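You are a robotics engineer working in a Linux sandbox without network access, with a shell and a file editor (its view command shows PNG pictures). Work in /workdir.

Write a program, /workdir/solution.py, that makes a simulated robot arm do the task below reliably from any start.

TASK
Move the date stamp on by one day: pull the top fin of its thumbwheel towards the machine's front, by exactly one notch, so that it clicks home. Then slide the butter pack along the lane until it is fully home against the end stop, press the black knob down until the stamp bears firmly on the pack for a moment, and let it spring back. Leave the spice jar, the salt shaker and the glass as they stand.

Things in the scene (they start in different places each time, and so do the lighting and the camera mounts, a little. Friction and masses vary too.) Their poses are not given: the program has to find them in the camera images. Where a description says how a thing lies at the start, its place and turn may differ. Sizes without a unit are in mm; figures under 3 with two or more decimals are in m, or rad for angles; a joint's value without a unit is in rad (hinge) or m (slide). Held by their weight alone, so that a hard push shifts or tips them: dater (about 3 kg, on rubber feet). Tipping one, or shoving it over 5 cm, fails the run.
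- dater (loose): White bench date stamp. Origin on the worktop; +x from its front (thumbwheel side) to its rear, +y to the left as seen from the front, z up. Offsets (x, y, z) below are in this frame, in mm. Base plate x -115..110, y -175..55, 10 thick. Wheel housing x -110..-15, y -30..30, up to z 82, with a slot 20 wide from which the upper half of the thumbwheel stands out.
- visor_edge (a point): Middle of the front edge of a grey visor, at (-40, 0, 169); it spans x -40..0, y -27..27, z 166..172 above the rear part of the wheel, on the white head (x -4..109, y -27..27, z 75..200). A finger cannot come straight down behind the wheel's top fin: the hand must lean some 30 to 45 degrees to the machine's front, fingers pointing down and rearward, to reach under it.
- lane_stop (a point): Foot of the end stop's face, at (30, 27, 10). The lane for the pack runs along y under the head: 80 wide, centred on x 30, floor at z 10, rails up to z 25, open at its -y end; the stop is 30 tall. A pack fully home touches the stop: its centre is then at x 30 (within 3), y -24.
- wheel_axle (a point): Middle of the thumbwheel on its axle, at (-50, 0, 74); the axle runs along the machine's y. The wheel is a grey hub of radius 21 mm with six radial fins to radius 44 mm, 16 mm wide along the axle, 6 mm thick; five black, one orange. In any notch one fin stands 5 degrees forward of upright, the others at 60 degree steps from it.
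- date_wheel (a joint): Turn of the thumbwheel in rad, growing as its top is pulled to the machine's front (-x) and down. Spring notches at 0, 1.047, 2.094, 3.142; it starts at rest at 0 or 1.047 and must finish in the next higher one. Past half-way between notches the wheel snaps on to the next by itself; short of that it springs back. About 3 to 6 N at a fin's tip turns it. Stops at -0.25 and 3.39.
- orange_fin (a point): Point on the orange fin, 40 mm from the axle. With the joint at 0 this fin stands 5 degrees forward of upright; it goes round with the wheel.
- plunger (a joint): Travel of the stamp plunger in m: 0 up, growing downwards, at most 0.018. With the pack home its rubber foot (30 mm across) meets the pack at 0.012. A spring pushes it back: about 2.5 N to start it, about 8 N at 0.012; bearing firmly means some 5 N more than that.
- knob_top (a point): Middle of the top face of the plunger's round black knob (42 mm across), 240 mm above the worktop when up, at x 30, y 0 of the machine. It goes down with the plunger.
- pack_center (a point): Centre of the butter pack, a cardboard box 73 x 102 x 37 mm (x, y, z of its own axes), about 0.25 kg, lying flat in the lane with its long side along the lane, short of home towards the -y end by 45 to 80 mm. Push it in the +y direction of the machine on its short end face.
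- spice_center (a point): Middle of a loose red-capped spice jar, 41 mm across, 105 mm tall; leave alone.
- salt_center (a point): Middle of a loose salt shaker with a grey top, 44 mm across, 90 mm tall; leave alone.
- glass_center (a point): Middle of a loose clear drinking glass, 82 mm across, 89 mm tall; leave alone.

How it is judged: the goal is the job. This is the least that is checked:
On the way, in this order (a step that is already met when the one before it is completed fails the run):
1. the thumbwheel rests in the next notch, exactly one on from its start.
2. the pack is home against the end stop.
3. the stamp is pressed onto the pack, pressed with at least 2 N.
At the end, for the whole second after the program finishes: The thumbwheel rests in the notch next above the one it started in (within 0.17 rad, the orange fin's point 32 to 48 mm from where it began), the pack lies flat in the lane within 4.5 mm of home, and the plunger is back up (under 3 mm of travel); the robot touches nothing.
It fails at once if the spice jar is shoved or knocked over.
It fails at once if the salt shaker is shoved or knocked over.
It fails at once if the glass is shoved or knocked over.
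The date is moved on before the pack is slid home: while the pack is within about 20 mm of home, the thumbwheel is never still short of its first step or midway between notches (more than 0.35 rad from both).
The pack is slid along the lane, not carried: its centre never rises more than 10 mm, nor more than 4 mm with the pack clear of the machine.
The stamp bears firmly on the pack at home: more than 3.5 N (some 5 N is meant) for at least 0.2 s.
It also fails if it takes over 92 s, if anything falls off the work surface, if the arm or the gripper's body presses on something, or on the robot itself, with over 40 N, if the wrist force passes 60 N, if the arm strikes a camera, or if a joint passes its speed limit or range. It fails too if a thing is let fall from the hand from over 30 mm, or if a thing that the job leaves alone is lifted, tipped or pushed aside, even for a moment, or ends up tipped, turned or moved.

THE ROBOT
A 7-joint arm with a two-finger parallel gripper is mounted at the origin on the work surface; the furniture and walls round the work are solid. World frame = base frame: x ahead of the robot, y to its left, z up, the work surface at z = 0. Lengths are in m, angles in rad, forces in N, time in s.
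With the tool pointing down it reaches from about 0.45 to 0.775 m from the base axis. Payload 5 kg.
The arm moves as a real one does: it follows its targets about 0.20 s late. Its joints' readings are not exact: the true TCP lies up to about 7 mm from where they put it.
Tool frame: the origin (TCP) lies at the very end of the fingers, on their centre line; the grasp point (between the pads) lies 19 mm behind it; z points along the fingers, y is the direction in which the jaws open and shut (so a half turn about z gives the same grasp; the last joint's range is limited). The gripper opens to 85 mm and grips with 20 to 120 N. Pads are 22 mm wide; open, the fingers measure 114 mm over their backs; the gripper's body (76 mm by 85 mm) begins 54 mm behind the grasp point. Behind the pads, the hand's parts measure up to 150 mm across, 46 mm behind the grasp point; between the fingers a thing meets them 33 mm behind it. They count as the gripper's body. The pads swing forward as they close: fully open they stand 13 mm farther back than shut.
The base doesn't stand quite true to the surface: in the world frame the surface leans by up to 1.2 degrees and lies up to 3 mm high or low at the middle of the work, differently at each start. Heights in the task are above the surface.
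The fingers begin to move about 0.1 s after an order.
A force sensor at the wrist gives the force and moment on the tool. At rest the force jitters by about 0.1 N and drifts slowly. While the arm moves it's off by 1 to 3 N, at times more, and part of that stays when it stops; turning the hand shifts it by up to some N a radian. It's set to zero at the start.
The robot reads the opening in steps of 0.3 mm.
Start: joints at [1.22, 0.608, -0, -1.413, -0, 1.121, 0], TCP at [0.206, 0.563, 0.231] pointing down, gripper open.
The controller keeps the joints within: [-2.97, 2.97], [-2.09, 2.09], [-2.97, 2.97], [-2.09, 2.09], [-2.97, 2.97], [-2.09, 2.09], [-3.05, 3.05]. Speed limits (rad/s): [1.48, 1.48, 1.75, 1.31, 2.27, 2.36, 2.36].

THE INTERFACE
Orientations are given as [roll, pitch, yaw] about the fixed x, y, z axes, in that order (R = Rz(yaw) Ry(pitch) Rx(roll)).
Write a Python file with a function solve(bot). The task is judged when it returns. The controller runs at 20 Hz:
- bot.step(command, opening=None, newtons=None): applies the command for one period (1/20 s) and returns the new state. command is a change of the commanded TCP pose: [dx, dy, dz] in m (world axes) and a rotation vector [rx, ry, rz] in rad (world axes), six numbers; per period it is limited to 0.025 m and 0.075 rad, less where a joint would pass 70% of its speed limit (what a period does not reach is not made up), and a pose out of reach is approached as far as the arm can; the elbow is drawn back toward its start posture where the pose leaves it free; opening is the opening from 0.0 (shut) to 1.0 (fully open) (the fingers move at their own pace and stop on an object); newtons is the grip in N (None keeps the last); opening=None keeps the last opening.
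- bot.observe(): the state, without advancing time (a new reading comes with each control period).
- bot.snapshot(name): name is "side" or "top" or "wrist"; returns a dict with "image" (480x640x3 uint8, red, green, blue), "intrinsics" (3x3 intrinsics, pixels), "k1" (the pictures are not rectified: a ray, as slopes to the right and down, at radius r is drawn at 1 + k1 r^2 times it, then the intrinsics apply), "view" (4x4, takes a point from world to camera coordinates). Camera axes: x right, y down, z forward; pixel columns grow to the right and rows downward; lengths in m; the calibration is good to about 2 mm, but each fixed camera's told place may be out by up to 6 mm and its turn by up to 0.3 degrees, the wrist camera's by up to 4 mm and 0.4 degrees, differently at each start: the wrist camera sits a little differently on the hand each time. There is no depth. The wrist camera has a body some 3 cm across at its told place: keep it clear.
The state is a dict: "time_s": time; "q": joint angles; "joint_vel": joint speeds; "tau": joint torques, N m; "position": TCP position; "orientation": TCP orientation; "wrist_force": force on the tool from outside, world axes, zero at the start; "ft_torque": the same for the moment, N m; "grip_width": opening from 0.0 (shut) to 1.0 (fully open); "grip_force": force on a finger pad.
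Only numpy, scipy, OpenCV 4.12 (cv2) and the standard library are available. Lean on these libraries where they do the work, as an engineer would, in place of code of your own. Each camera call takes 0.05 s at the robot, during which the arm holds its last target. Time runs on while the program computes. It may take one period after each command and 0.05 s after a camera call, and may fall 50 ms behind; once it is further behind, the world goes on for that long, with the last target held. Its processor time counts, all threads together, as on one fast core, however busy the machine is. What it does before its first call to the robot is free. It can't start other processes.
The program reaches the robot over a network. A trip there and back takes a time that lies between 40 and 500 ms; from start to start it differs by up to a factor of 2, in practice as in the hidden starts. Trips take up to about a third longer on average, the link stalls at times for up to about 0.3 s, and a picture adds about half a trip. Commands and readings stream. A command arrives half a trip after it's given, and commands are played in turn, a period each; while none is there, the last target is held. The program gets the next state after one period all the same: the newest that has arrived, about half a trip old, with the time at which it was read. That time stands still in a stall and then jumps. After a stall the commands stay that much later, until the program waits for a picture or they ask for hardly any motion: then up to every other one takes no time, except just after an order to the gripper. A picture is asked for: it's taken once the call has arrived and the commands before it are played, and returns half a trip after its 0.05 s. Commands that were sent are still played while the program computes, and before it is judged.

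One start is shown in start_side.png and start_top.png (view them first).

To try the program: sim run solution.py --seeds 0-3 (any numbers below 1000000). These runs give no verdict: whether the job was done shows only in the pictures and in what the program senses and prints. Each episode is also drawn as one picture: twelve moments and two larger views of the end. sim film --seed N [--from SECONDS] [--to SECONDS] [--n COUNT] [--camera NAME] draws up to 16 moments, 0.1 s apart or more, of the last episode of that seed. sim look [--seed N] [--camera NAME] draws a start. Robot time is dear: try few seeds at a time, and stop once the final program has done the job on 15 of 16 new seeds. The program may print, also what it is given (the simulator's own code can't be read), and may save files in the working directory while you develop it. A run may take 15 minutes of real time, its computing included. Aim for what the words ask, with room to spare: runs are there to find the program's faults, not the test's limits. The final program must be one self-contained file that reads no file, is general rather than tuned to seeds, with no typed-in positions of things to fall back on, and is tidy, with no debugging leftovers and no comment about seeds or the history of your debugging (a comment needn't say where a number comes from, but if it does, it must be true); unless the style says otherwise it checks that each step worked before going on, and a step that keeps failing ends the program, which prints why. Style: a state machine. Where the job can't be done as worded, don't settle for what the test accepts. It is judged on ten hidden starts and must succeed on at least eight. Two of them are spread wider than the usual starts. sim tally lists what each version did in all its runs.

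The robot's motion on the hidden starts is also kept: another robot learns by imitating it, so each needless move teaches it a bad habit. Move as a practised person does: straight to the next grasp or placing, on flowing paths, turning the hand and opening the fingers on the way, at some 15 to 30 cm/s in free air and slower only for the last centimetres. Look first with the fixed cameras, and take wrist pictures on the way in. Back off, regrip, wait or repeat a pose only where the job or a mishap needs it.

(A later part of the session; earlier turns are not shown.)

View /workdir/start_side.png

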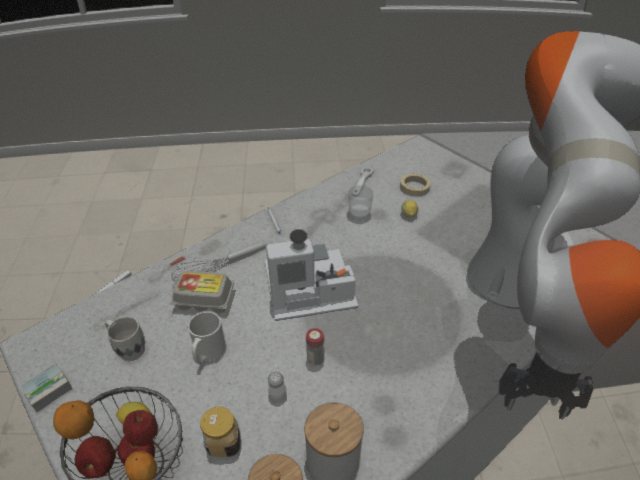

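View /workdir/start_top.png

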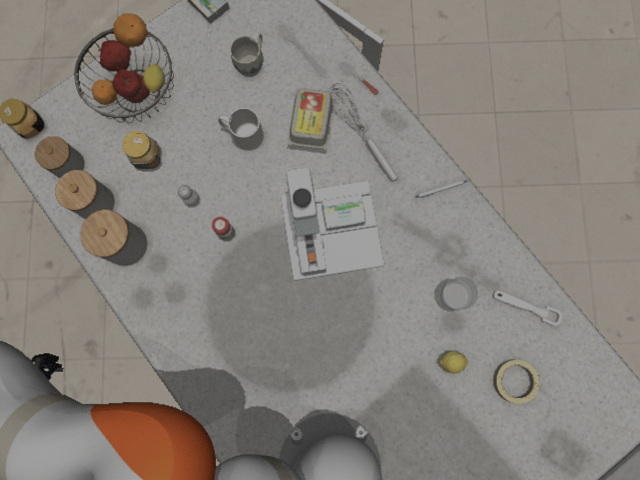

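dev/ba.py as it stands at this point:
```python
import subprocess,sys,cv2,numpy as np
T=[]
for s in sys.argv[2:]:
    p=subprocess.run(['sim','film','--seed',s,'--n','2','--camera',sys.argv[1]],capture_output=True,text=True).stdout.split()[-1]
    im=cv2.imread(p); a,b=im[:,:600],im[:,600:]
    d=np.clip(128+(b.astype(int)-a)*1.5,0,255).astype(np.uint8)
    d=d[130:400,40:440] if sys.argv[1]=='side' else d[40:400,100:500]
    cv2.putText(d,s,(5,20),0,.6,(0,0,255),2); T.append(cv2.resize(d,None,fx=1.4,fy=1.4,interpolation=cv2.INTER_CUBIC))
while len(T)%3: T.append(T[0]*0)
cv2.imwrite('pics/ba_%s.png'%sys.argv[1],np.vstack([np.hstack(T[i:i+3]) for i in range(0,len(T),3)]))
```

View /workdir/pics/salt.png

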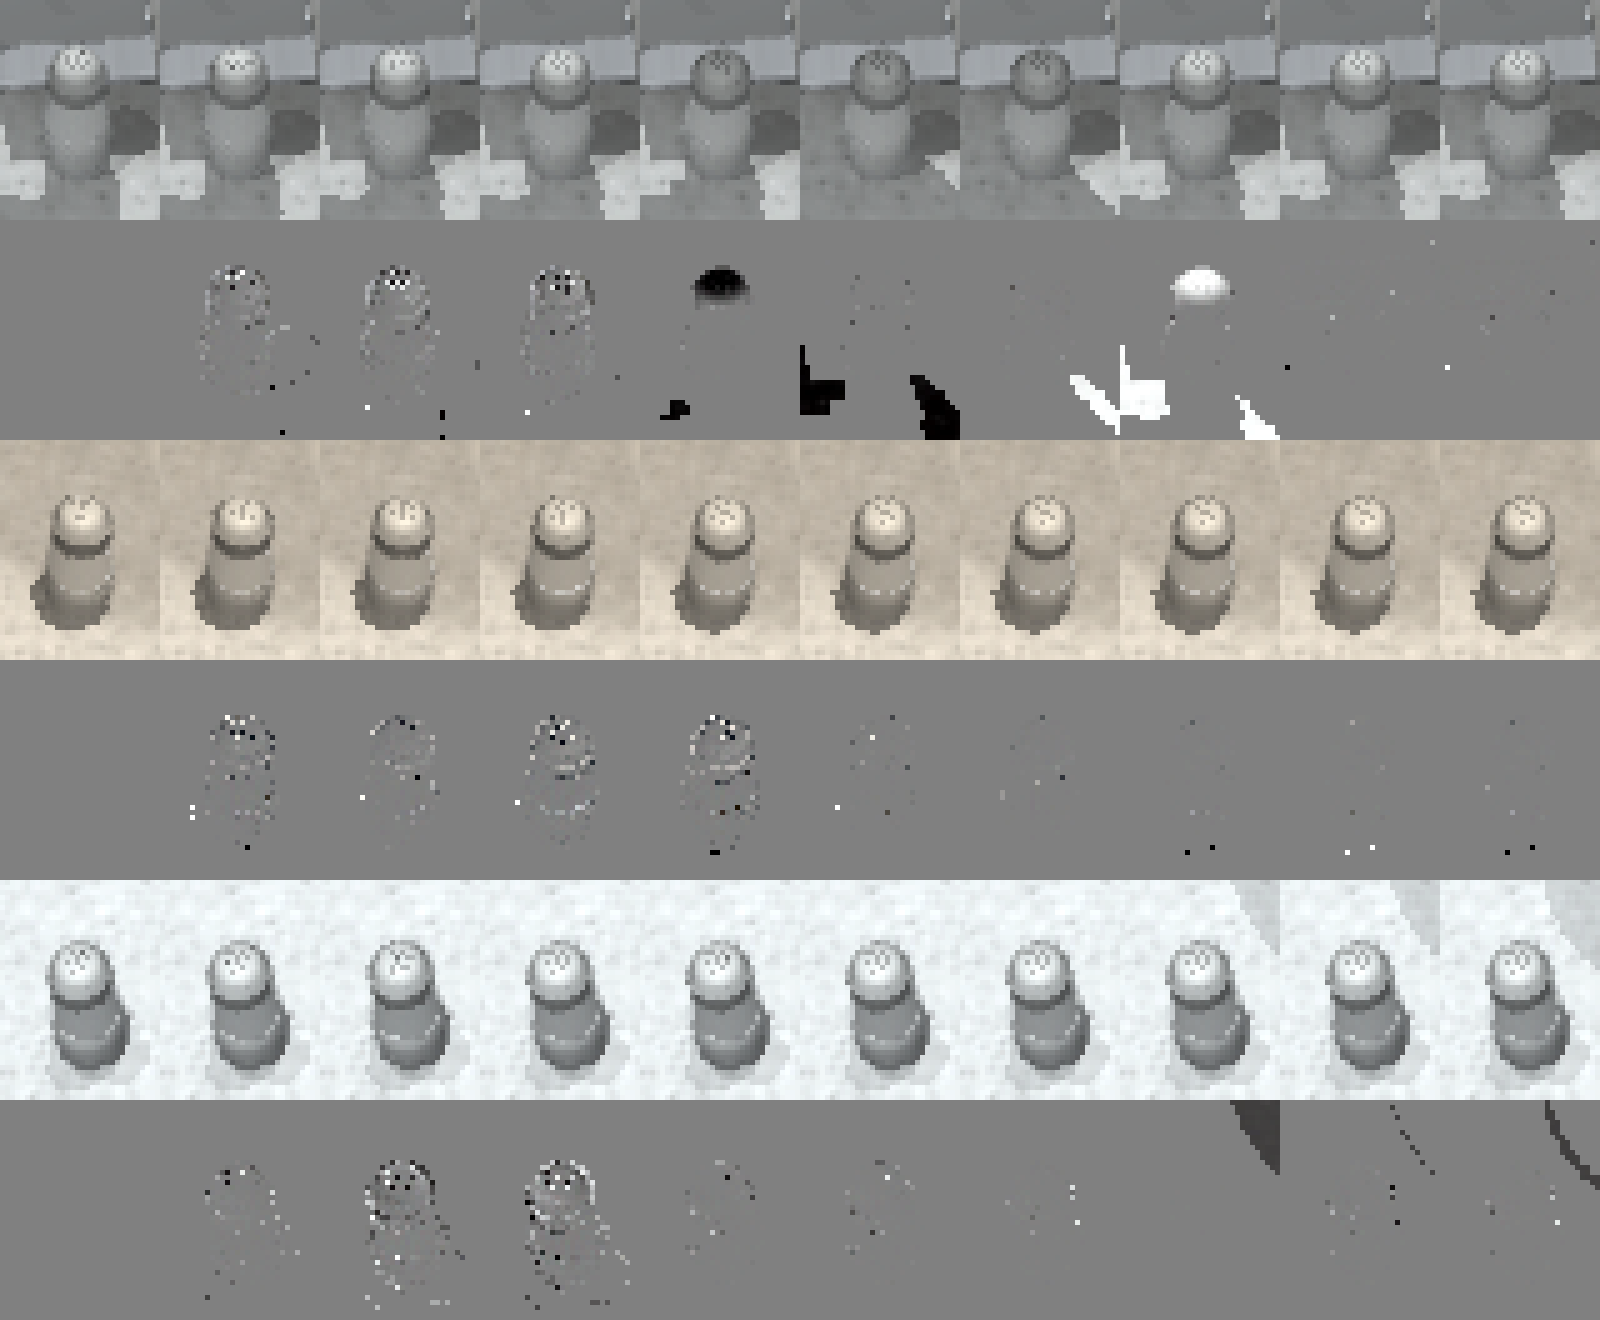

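```bash
cd /workdir && sed -i 's/d\[40:400,100:500\]/d[60:400,170:570]/' dev/ba.py && python3 dev/ba.py top 2011 3000 3001 3002 3003 3004 3005 3006 3007
```

View /workdir/pics/ba_top.png

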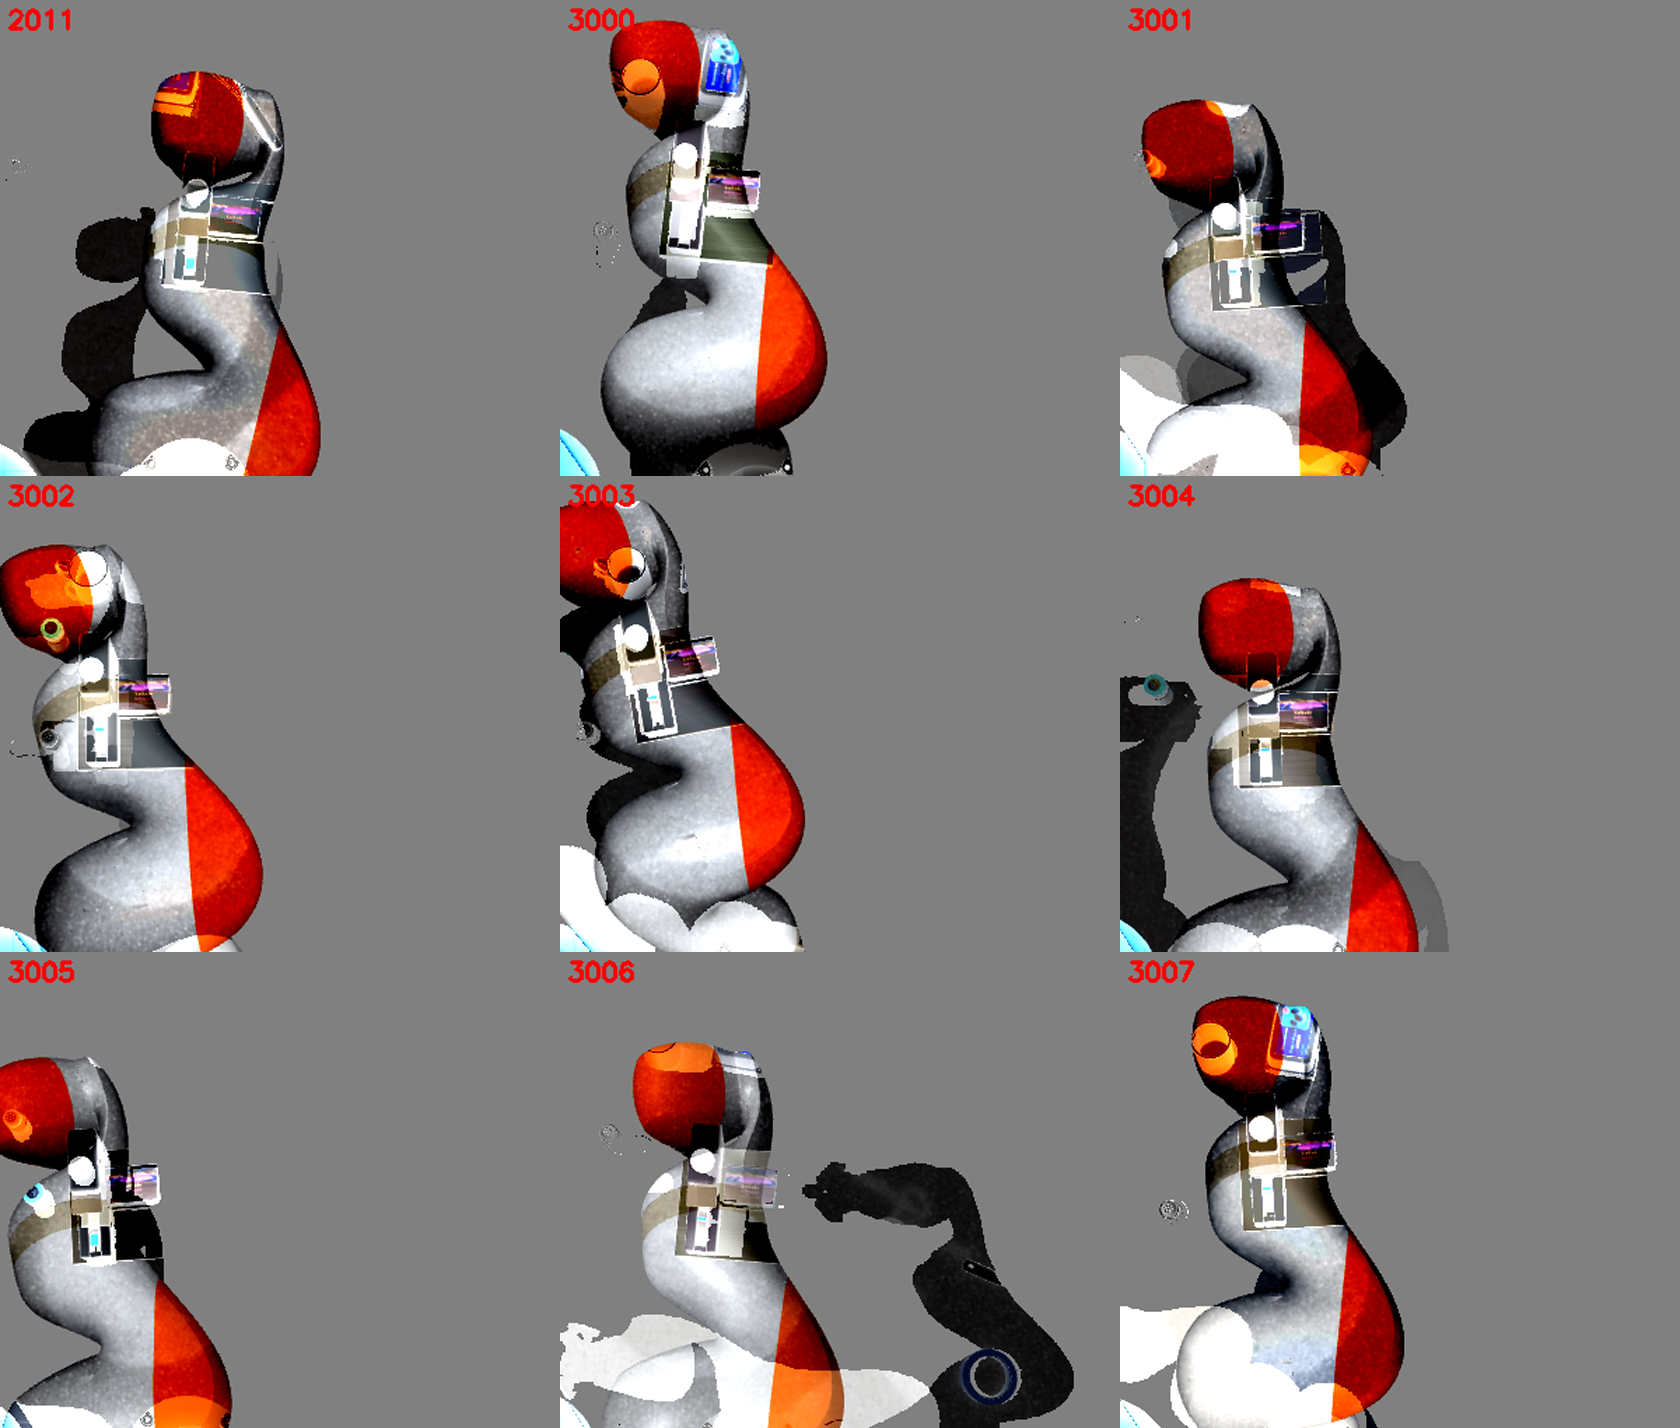

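```bash
cd /workdir && time sim film --seed 3006 --n 4 --from 6 --to 7 --camera top; python3 -c "
import cv2,glob,os
f=max(glob.glob('pics/part_*'),key=os.path.getmtime); print(f,cv2.imread(f).shape)"; sim film --seed 3006 --n 16 --from 5 --to 8 --camera side
```

```text
picture: /workdir/pics/part_37_3006.png
pics/part_37_3006.png (900, 1200, 3)
picture: /workdir/pics/part_38_3006.png

real	0m1.896s
user	0m0.024s
sys	0m0.009s
```

```bash
cd /workdir && cat > dev/seq.py <<'E'
import subprocess,sys,cv2,numpy as np,pickle,os
from concurrent.futures import ThreadPoolExecutor
def fr(s,a,b,cam):
    p=subprocess.run(['sim','film','--seed',s,'--n','4','--from',str(a),'--to',str(b),'--camera',cam],capture_output=True,text=True).stdout.split()[-1]
    im=cv2.imread(p); os.remove(p); return [im[i:i+450,j:j+600] for i in(0,450) for j in(0,600)]
for s in sys.argv[2:]:
    T=[];F=[]
    for a in [0]+list(np.arange(3,9,1.0))+[9,11,13,15]:
        st=.25 if 3<=a<9 else .5
        F+=fr(s,a,a+3*st,sys.argv[1]); T+=[a+i*st for i in range(4)]
    pickle.dump((T,F),open(f'data/seq_{sys.argv[1]}_{s}.pkl','wb'))
E
time python3 dev/seq.py side 2011 3000 3001 3002 3003 3004 3005 3006 3007
cat > dev/seq2.py <<'E'
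import sys,cv2,numpy as np,pickle
# per-pixel count of frames with a thin (edge-like) change from the previous frame
out=[]
for s in sys.argv[2:]:
    T,F=pickle.load(open(f'data/seq_{sys.argv[1]}_{s}.pkl','rb')); acc=np.zeros((450,600,3),np.float32)
    for t,a,b in zip(T[1:],F[:-1],F[1:]):
        d=np.abs(a.astype(int)-b).max(2); big=cv2.dilate(cv2.morphologyEx((d>3).astype(np.uint8),cv2.MORPH_OPEN,np.ones((3,3))),np.ones((9,9)))
        ch=0 if t<4 else 2 if t<9 else 1
        acc[...,ch]=np.maximum(acc[...,ch],d*(big==0))
    im=np.clip(F[0].mean(2,keepdims=True)*.3+acc*6,0,255).astype(np.uint8)[160:380,180:400]
    im=cv2.resize(im,None,fx=2.5,fy=2.5,interpolation=cv2.INTER_NEAREST); cv2.putText(im,s,(5,20),0,.6,(255,255,255),2); out.append(im)
while len(out)%3: out.append(out[0]*0)
cv2.imwrite('pics/seq.png',np.vstack([np.hstack(out[i:i+3]) for i in range(0,len(out),3)]))
E
python3 dev/seq2.py side 2011 3000 3001 3002 3003 3004 3005 3006 3007
```

View /workdir/pics/seq.png

```text

real	3m31.961s
user	0m6.334s
sys	0m1.007s
```

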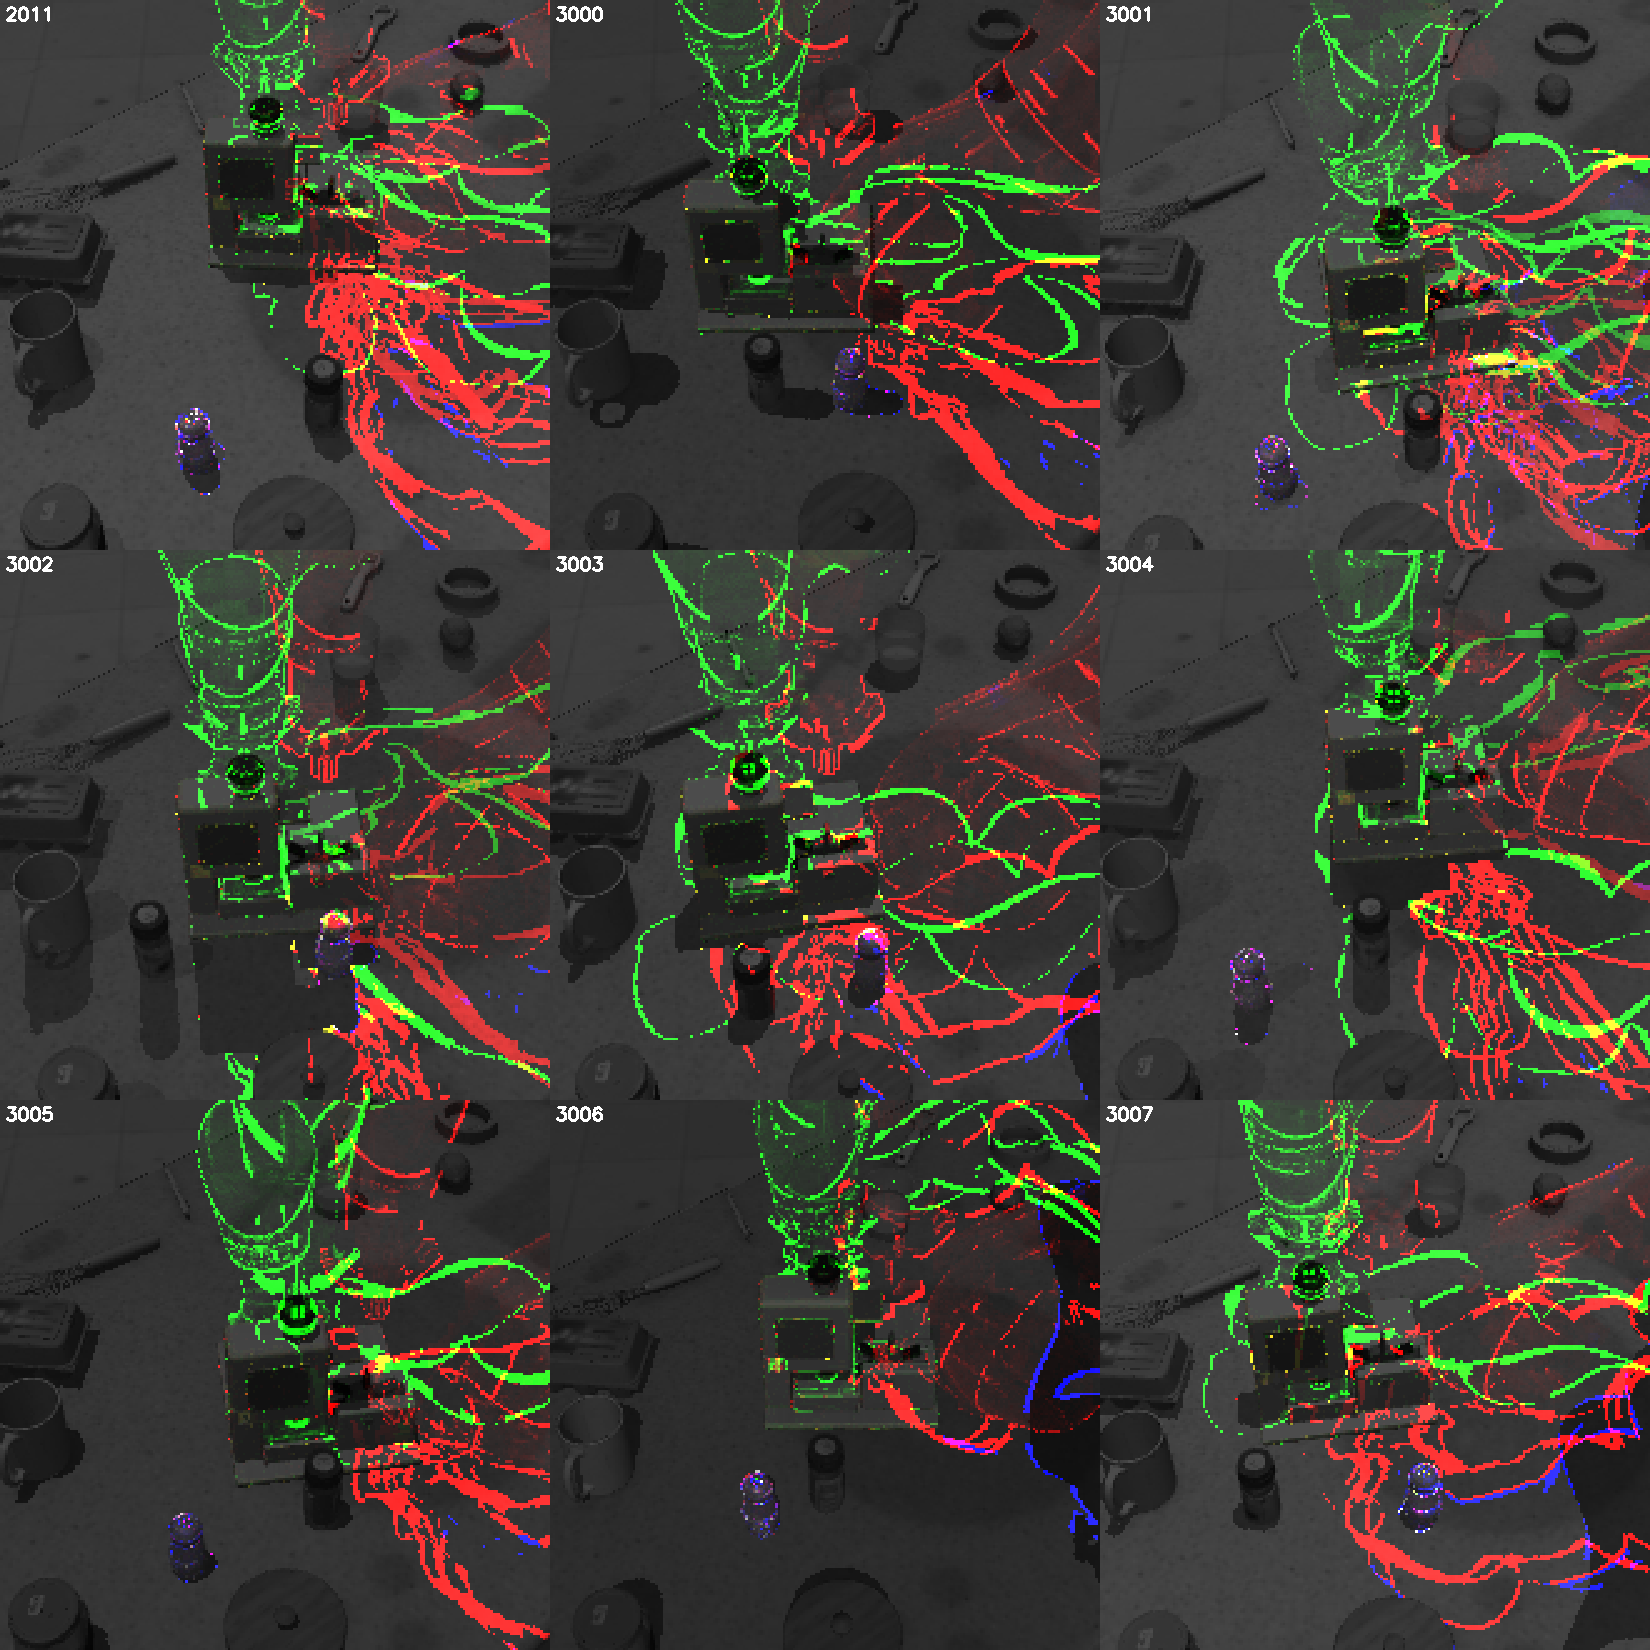

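```bash
cd /workdir && cat > dev/seq3.py <<'E'
import sys,cv2,numpy as np,pickle
np.set_printoptions(precision=1,suppress=True,linewidth=250)
C={'2011':(195,420),'3000':(850-550,362),'3001':(1272-1100,448),'3002':(334,925-550),'3003':(870-550,942-550),'3004':(1248-1100,962-550),'3005':(184,1527-1100),'3006':(757-550,1484-1100),'3007':(1423-1100,1477-1100)}
rows=[]
for s,(u,v) in C.items():
    u,v=int(u/2.5+180),int(v/2.5+160); T,F=pickle.load(open(f'data/seq_side_{s}.pkl','rb'))
    g=lambda im,r:cv2.resize(np.log(im[v-8-r:v+14+r,u-8-r:u+9+r].astype(np.float32).mean(2)+10),None,fx=10,fy=10,interpolation=cv2.INTER_CUBIC)
    t0=g(F[0],0); o=[]
    for f in F:
        m=cv2.matchTemplate(g(f,2),t0,cv2.TM_CCOEFF_NORMED); y,x=np.unravel_index(m.argmax(),m.shape); o.append(np.hypot(x-20,y-20)*.34 if m.max()>.9 else np.nan)
    if s=='2011': print('t   ',np.array(T))
    print(s,np.array(o))
    rows.append(np.hstack([cv2.resize(F[i][v-12:v+28,u-13:u+13],None,fx=4,fy=4,interpolation=cv2.INTER_NEAREST) for i in (0,1,2,3,4,6,8,10,12,14,16,18,20,24,28,43)]))
cv2.imwrite('pics/salt.png',np.vstack(rows))
E
python3 dev/seq3.py
```

View /workdir/pics/salt.png

```text
t    [ 0.   0.5  1.   1.5  3.   3.2  3.5  3.8  4.   4.2  4.5  4.8  5.   5.2  5.5  5.8  6.   6.2  6.5  6.8  7.   7.2  7.5  7.8  8.   8.2  8.5  8.8  9.   9.5 10.  10.5 11.  11.5 12.  12.5 13.  13.5 14.  14.5 15.  15.5 16.  16.5]
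2011 [0.  0.5 1.  0.5 0.  0.  0.3 0.  0.3 0.3 0.  0.  0.3 0.3 0.  0.  0.3 0.  0.  0.  0.3 0.3 0.  0.  0.  0.  0.  0.  0.  0.  0.  0.  0.3 0.  0.3 0.  0.3 0.  0.  0.3 0.3 0.  0.3 0.3]
3000 [0.  0.  0.  0.  0.7 0.7 0.7 0.7 0.7 0.8 0.7 0.7 1.  nan nan nan nan 1.  0.7 0.7 0.8 0.8 0.7 0.7 0.7 0.7 0.7 0.7 0.7 0.7 0.7 0.7 0.7 0.7 0.7 0.7 0.7 0.7 0.7 0.7 0.7 0.7 0.7 0.7]
3001 [0.  0.5 0.5 0.  0.  0.  0.  0.3 0.  0.  0.5 0.5 0.  0.  0.5 0.5 0.  0.  0.5 0.3 0.  0.  0.3 0.3 0.  0.  0.3 0.3 0.  0.3 0.  0.3 0.3 0.  0.3 0.  0.3 0.  0.3 0.  0.3 0.  0.3 0. ]
3002 [0.  1.1 2.5 2.2 2.2 2.2 2.2 2.2 2.5 2.5 2.2 nan nan nan nan nan nan nan nan 2.5 2.5 2.5 2.1 2.1 2.5 2.5 2.1 nan nan nan nan nan nan nan nan nan nan 2.5 2.5 2.5 2.5 2.5 2.5 2.5]
3003 [0.  0.  0.3 0.5 0.3 0.5 nan nan nan nan nan nan nan nan nan nan nan nan nan nan nan nan nan nan nan nan nan nan nan 0.5 0.5 0.5 0.5 0.5 0.5 0.5 0.5 nan nan nan nan nan nan nan]
3004 [0.  0.3 0.  0.3 0.  0.  0.  0.  0.  0.  0.  0.  0.  0.  0.  0.  0.  0.  0.  0.  0.  0.  0.  0.  0.  0.  0.  0.  0.  0.  0.  0.  0.  0.  0.  0.  0.  0.  0.  0.  0.  0.  0.  0. ]
3005 [0.  0.  0.3 0.3 0.  0.  0.3 0.3 0.  0.3 0.3 0.3 0.3 0.3 0.3 0.3 0.3 0.3 0.3 0.3 0.3 0.3 0.3 0.3 0.3 0.3 0.3 0.3 0.3 0.3 0.3 0.3 0.3 0.3 0.3 0.3 0.3 0.3 0.3 0.3 0.3 0.3 0.3 0.3]
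3006 [0.  0.  0.  0.5 0.5 0.8 0.5 0.5 0.5 0.5 0.5 0.5 0.5 0.5 0.5 0.5 0.5 0.5 0.5 0.5 0.5 0.5 0.5 0.5 0.5 0.5 0.5 0.5 0.5 0.5 0.8 0.5 0.8 0.5 0.8 0.5 0.8 0.8 0.5 0.8 0.5 0.8 0.5 0.8]
3007 [0.  2.3 0.8 0.8 nan nan nan nan nan nan nan nan nan nan nan nan nan nan nan nan nan nan 2.3 2.3 2.  2.  2.3 2.3 2.  2.3 2.  2.3 2.3 2.3 2.3 2.3 2.3 2.3 2.3 2.3 2.3 2.3 2.3 2.3]
```

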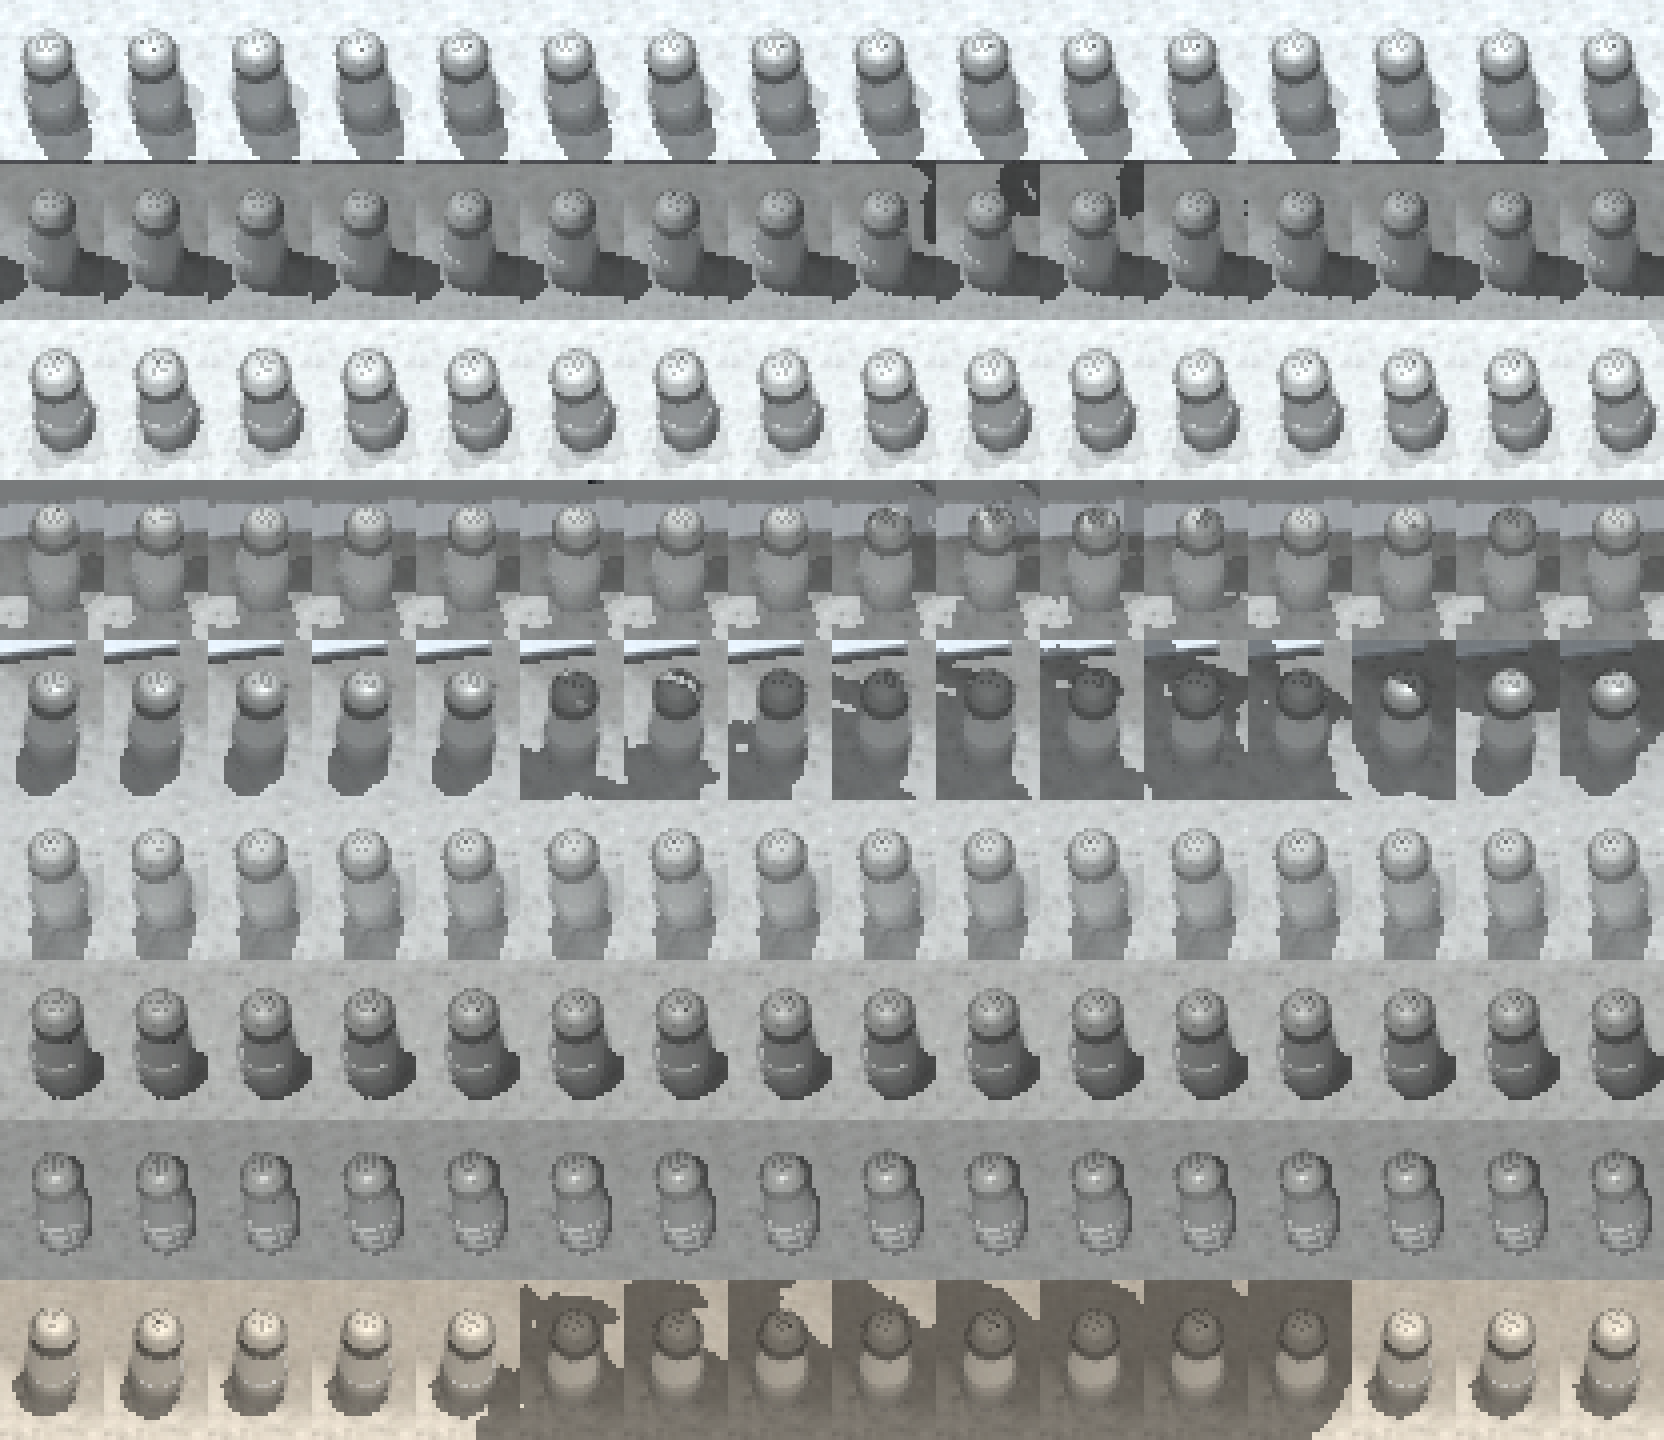

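```bash
cd /workdir && sim run solution.py --seeds 3008-3011 && sim run solution.py --seeds 3012-3015; sim tally | tail -1
```

```text
seed 3008: ran (20.69 s, 0.18 s of it while the program computed)
  peaks (forces smoothed over 0.04 s; joint_speed as a share of its limit): {'wrist_N': 14.96, 'joint_speed': 0.57}
  printed:
    the wheel went from notch 0 to notch 1
    the pack is against the stop, +0.9 mm from where it was expected
    the stamp bore on the pack with 6.5 N
    done: the knob is up and the pack's end is at y -73.5 mm
seed 3009: ran (20.77 s, 0.16 s of it while the program computed)
  peaks (forces smoothed over 0.04 s; joint_speed as a share of its limit): {'wrist_N': 15.09, 'joint_speed': 0.43}
  printed:
    the wheel went from notch 0 to notch 1
    the pack is against the stop, -0.1 mm from where it was expected
    the stamp bore on the pack with 6.7 N
    done: the knob is up and the pack's end is at y -74.5 mm
seed 3010: ran (20.46 s, 0.17 s of it while the program computed)
  peaks (forces smoothed over 0.04 s; joint_speed as a share of its limit): {'wrist_N': 14.97, 'joint_speed': 0.47}
  printed:
    the wheel went from notch 0 to notch 1
    the pack is against the stop, -0.2 mm from where it was expected
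    the stamp bore on the pack with 7.0 N
    done: the knob is up and the pack's end is at y -74.5 mm
seed 3011: ran (19.42 s, 0.17 s of it while the program computed)
  peaks (forces smoothed over 0.04 s; joint_speed as a share of its limit): {'wrist_N': 15.86, 'joint_speed': 0.53}
  printed:
    the wheel went from notch 0 to notch 1
    the pack is against the stop, +0.6 mm from where it was expected
    the stamp bore on the pack with 7.2 N
    done: the knob is up and the pack's end is at y -73.5 mm
seed 3008 drawn, picture: /workdir/pics/film_57_3008.png
seed 3009 drawn, picture: /workdir/pics/film_57_3009.png
seed 3010 drawn, picture: /workdir/pics/film_57_3010.png
seed 3011 drawn, picture: /workdir/pics/film_57_3011.png
4 run
seed 3012: ran (18.66 s, 0.18 s of it while the program computed)
  peaks (forces smoothed over 0.04 s; joint_speed as a share of its limit): {'wrist_N': 17.42, 'joint_speed': 0.55}
  printed:
    the wheel went from notch 1 to notch 2
    the pack is against the stop, +0.1 mm from where it was expected
    the stamp bore on the pack with 8.9 N
    done: the knob is up and the pack's end is at y -73.5 mm
seed 3013: ran (19.38 s, 0.17 s of it while the program computed)
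  peaks (forces smoothed over 0.04 s; joint_speed as a share of its limit): {'wrist_N': 15.65, 'joint_speed': 0.43}
  printed:
    the wheel went from notch 1 to notch 2
    the pack is against the stop, -0.1 mm from where it was expected
    the stamp bore on the pack with 7.1 N
    done: the knob is up and the pack's end is at y -73.5 mm
seed 3014: ran (21.52 s, 0.15 s of it while the program computed)
  peaks (forces smoothed over 0.04 s; joint_speed as a share of its limit): {'wrist_N': 15.3, 'joint_speed': 0.63}
  printed:
    the wheel went from notch 0 to notch 1
    the pack is against the stop, +0.8 mm from where it was expected
    the stamp bore on the pack with 6.9 N
    done: the knob is up and the pack's end is at y -74.5 mm
seed 3015: ran (19.53 s, 0.17 s of it while the program computed)
  peaks (forces smoothed over 0.04 s; joint_speed as a share of its limit): {'wrist_N': 15.4, 'joint_speed': 0.5}
  printed:
    the wheel went from notch 1 to notch 2
    the pack is against the stop, +0.5 mm from where it was expected
    the stamp bore on the pack with 6.8 N
    done: the knob is up and the pack's end is at y -73.5 mm
seed 3012 drawn, picture: /workdir/pics/film_61_3012.png
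seed 3013 drawn, picture: /workdir/pics/film_61_3013.png
seed 3014 drawn, picture: /workdir/pics/film_61_3014.png
seed 3015 drawn, picture: /workdir/pics/film_61_3015.png
4 run
version 13, solution.py as it stands: 17 runs, on seeds 2011,3000-3015; peak wrist force 17 N, highest fall 0 mm, largest shift of a thing to be left alone 3 mm
```

```bash
cd /workdir && python3 - <<'E'
import cv2,glob,numpy as np
W=[];T=[]
for s in range(3000,3016):
    im=cv2.imread(glob.glob(f'pics/film_*_{s}.png')[0])[675:]
    w=cv2.resize(im[:,:600],(420,315),interpolation=cv2.INTER_AREA); cv2.putText(w,str(s),(5,305),0,.7,(0,0,255),2); W.append(w)
cv2.imwrite('pics/ends.png',np.vstack([np.hstack(W[i:i+4]) for i in range(0,16,4)]))
E
python3 dev/ba.py side 3008 3009 3010 3011 3012 3013 3014 3015; python3 -m pyflakes solution.py 2>&1 | head -3; grep -n -i "seed\|open(\|debug" solution.py
```

View /workdir/pics/ends.png

View /workdir/pics/ba_side.png

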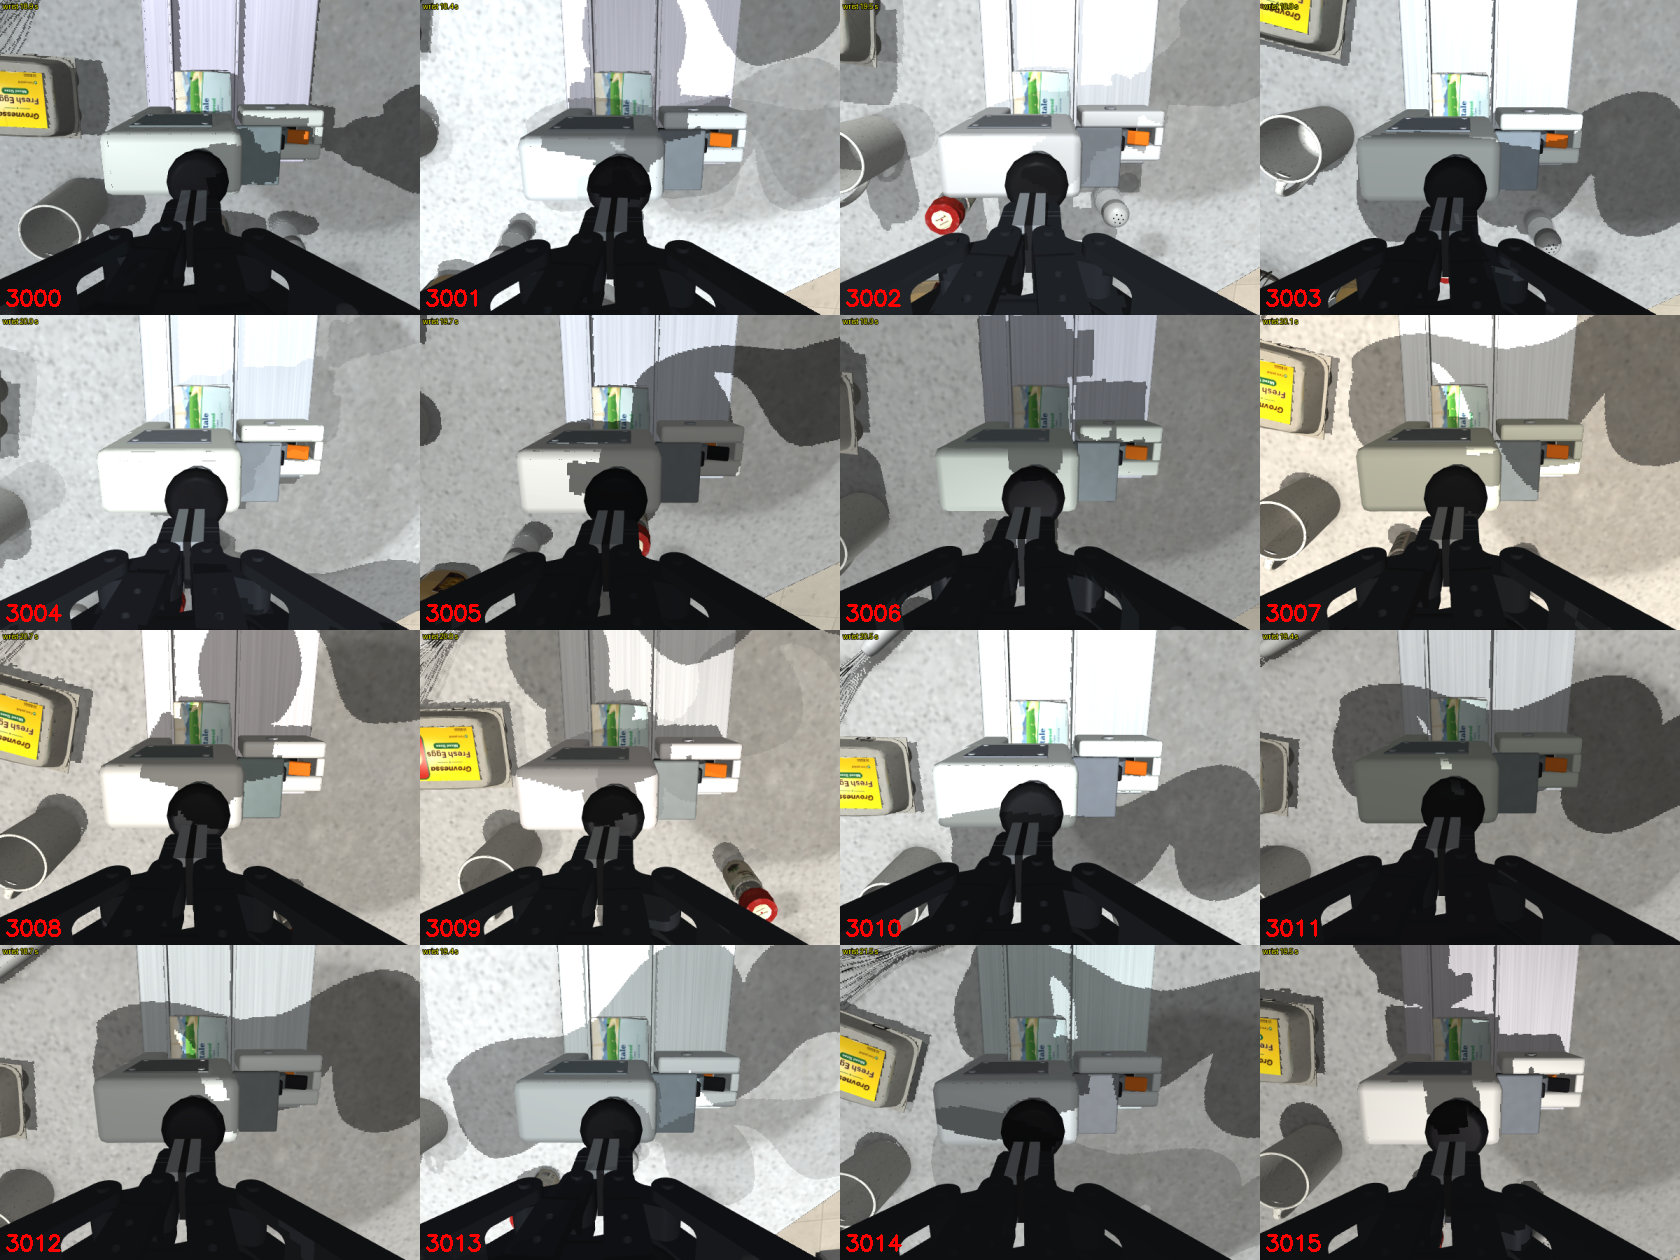

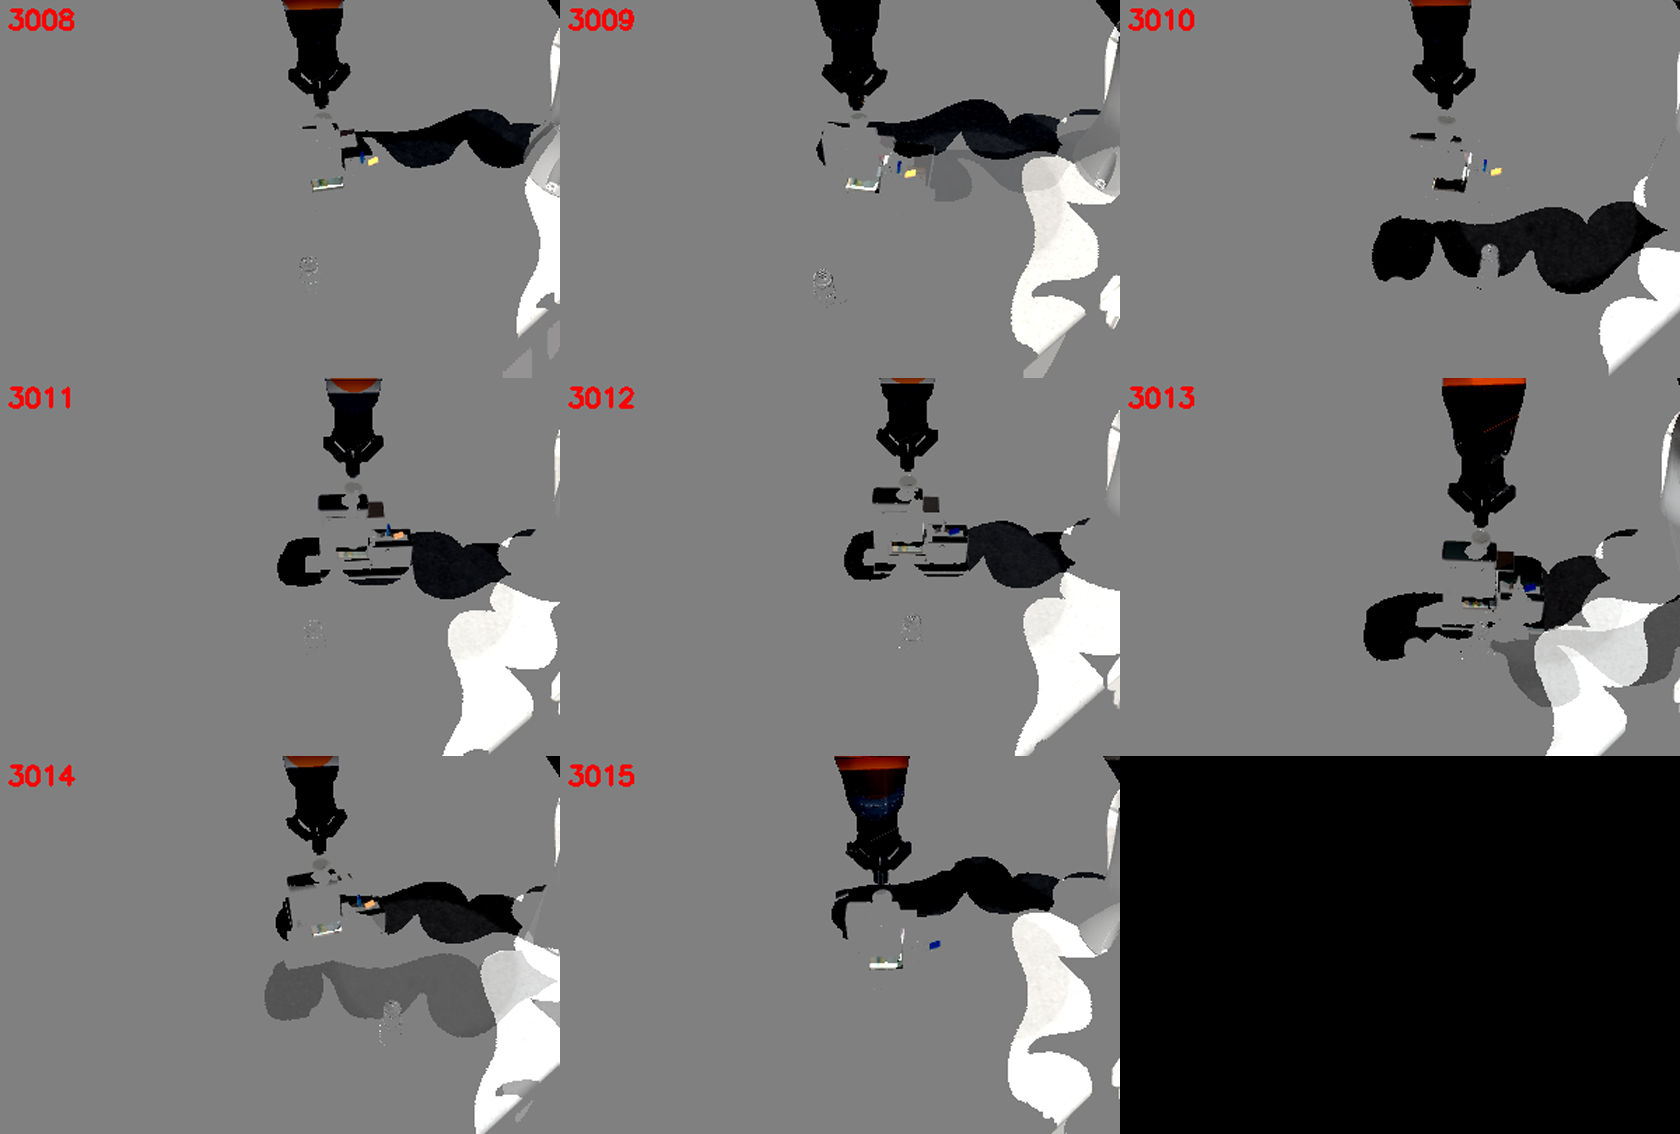

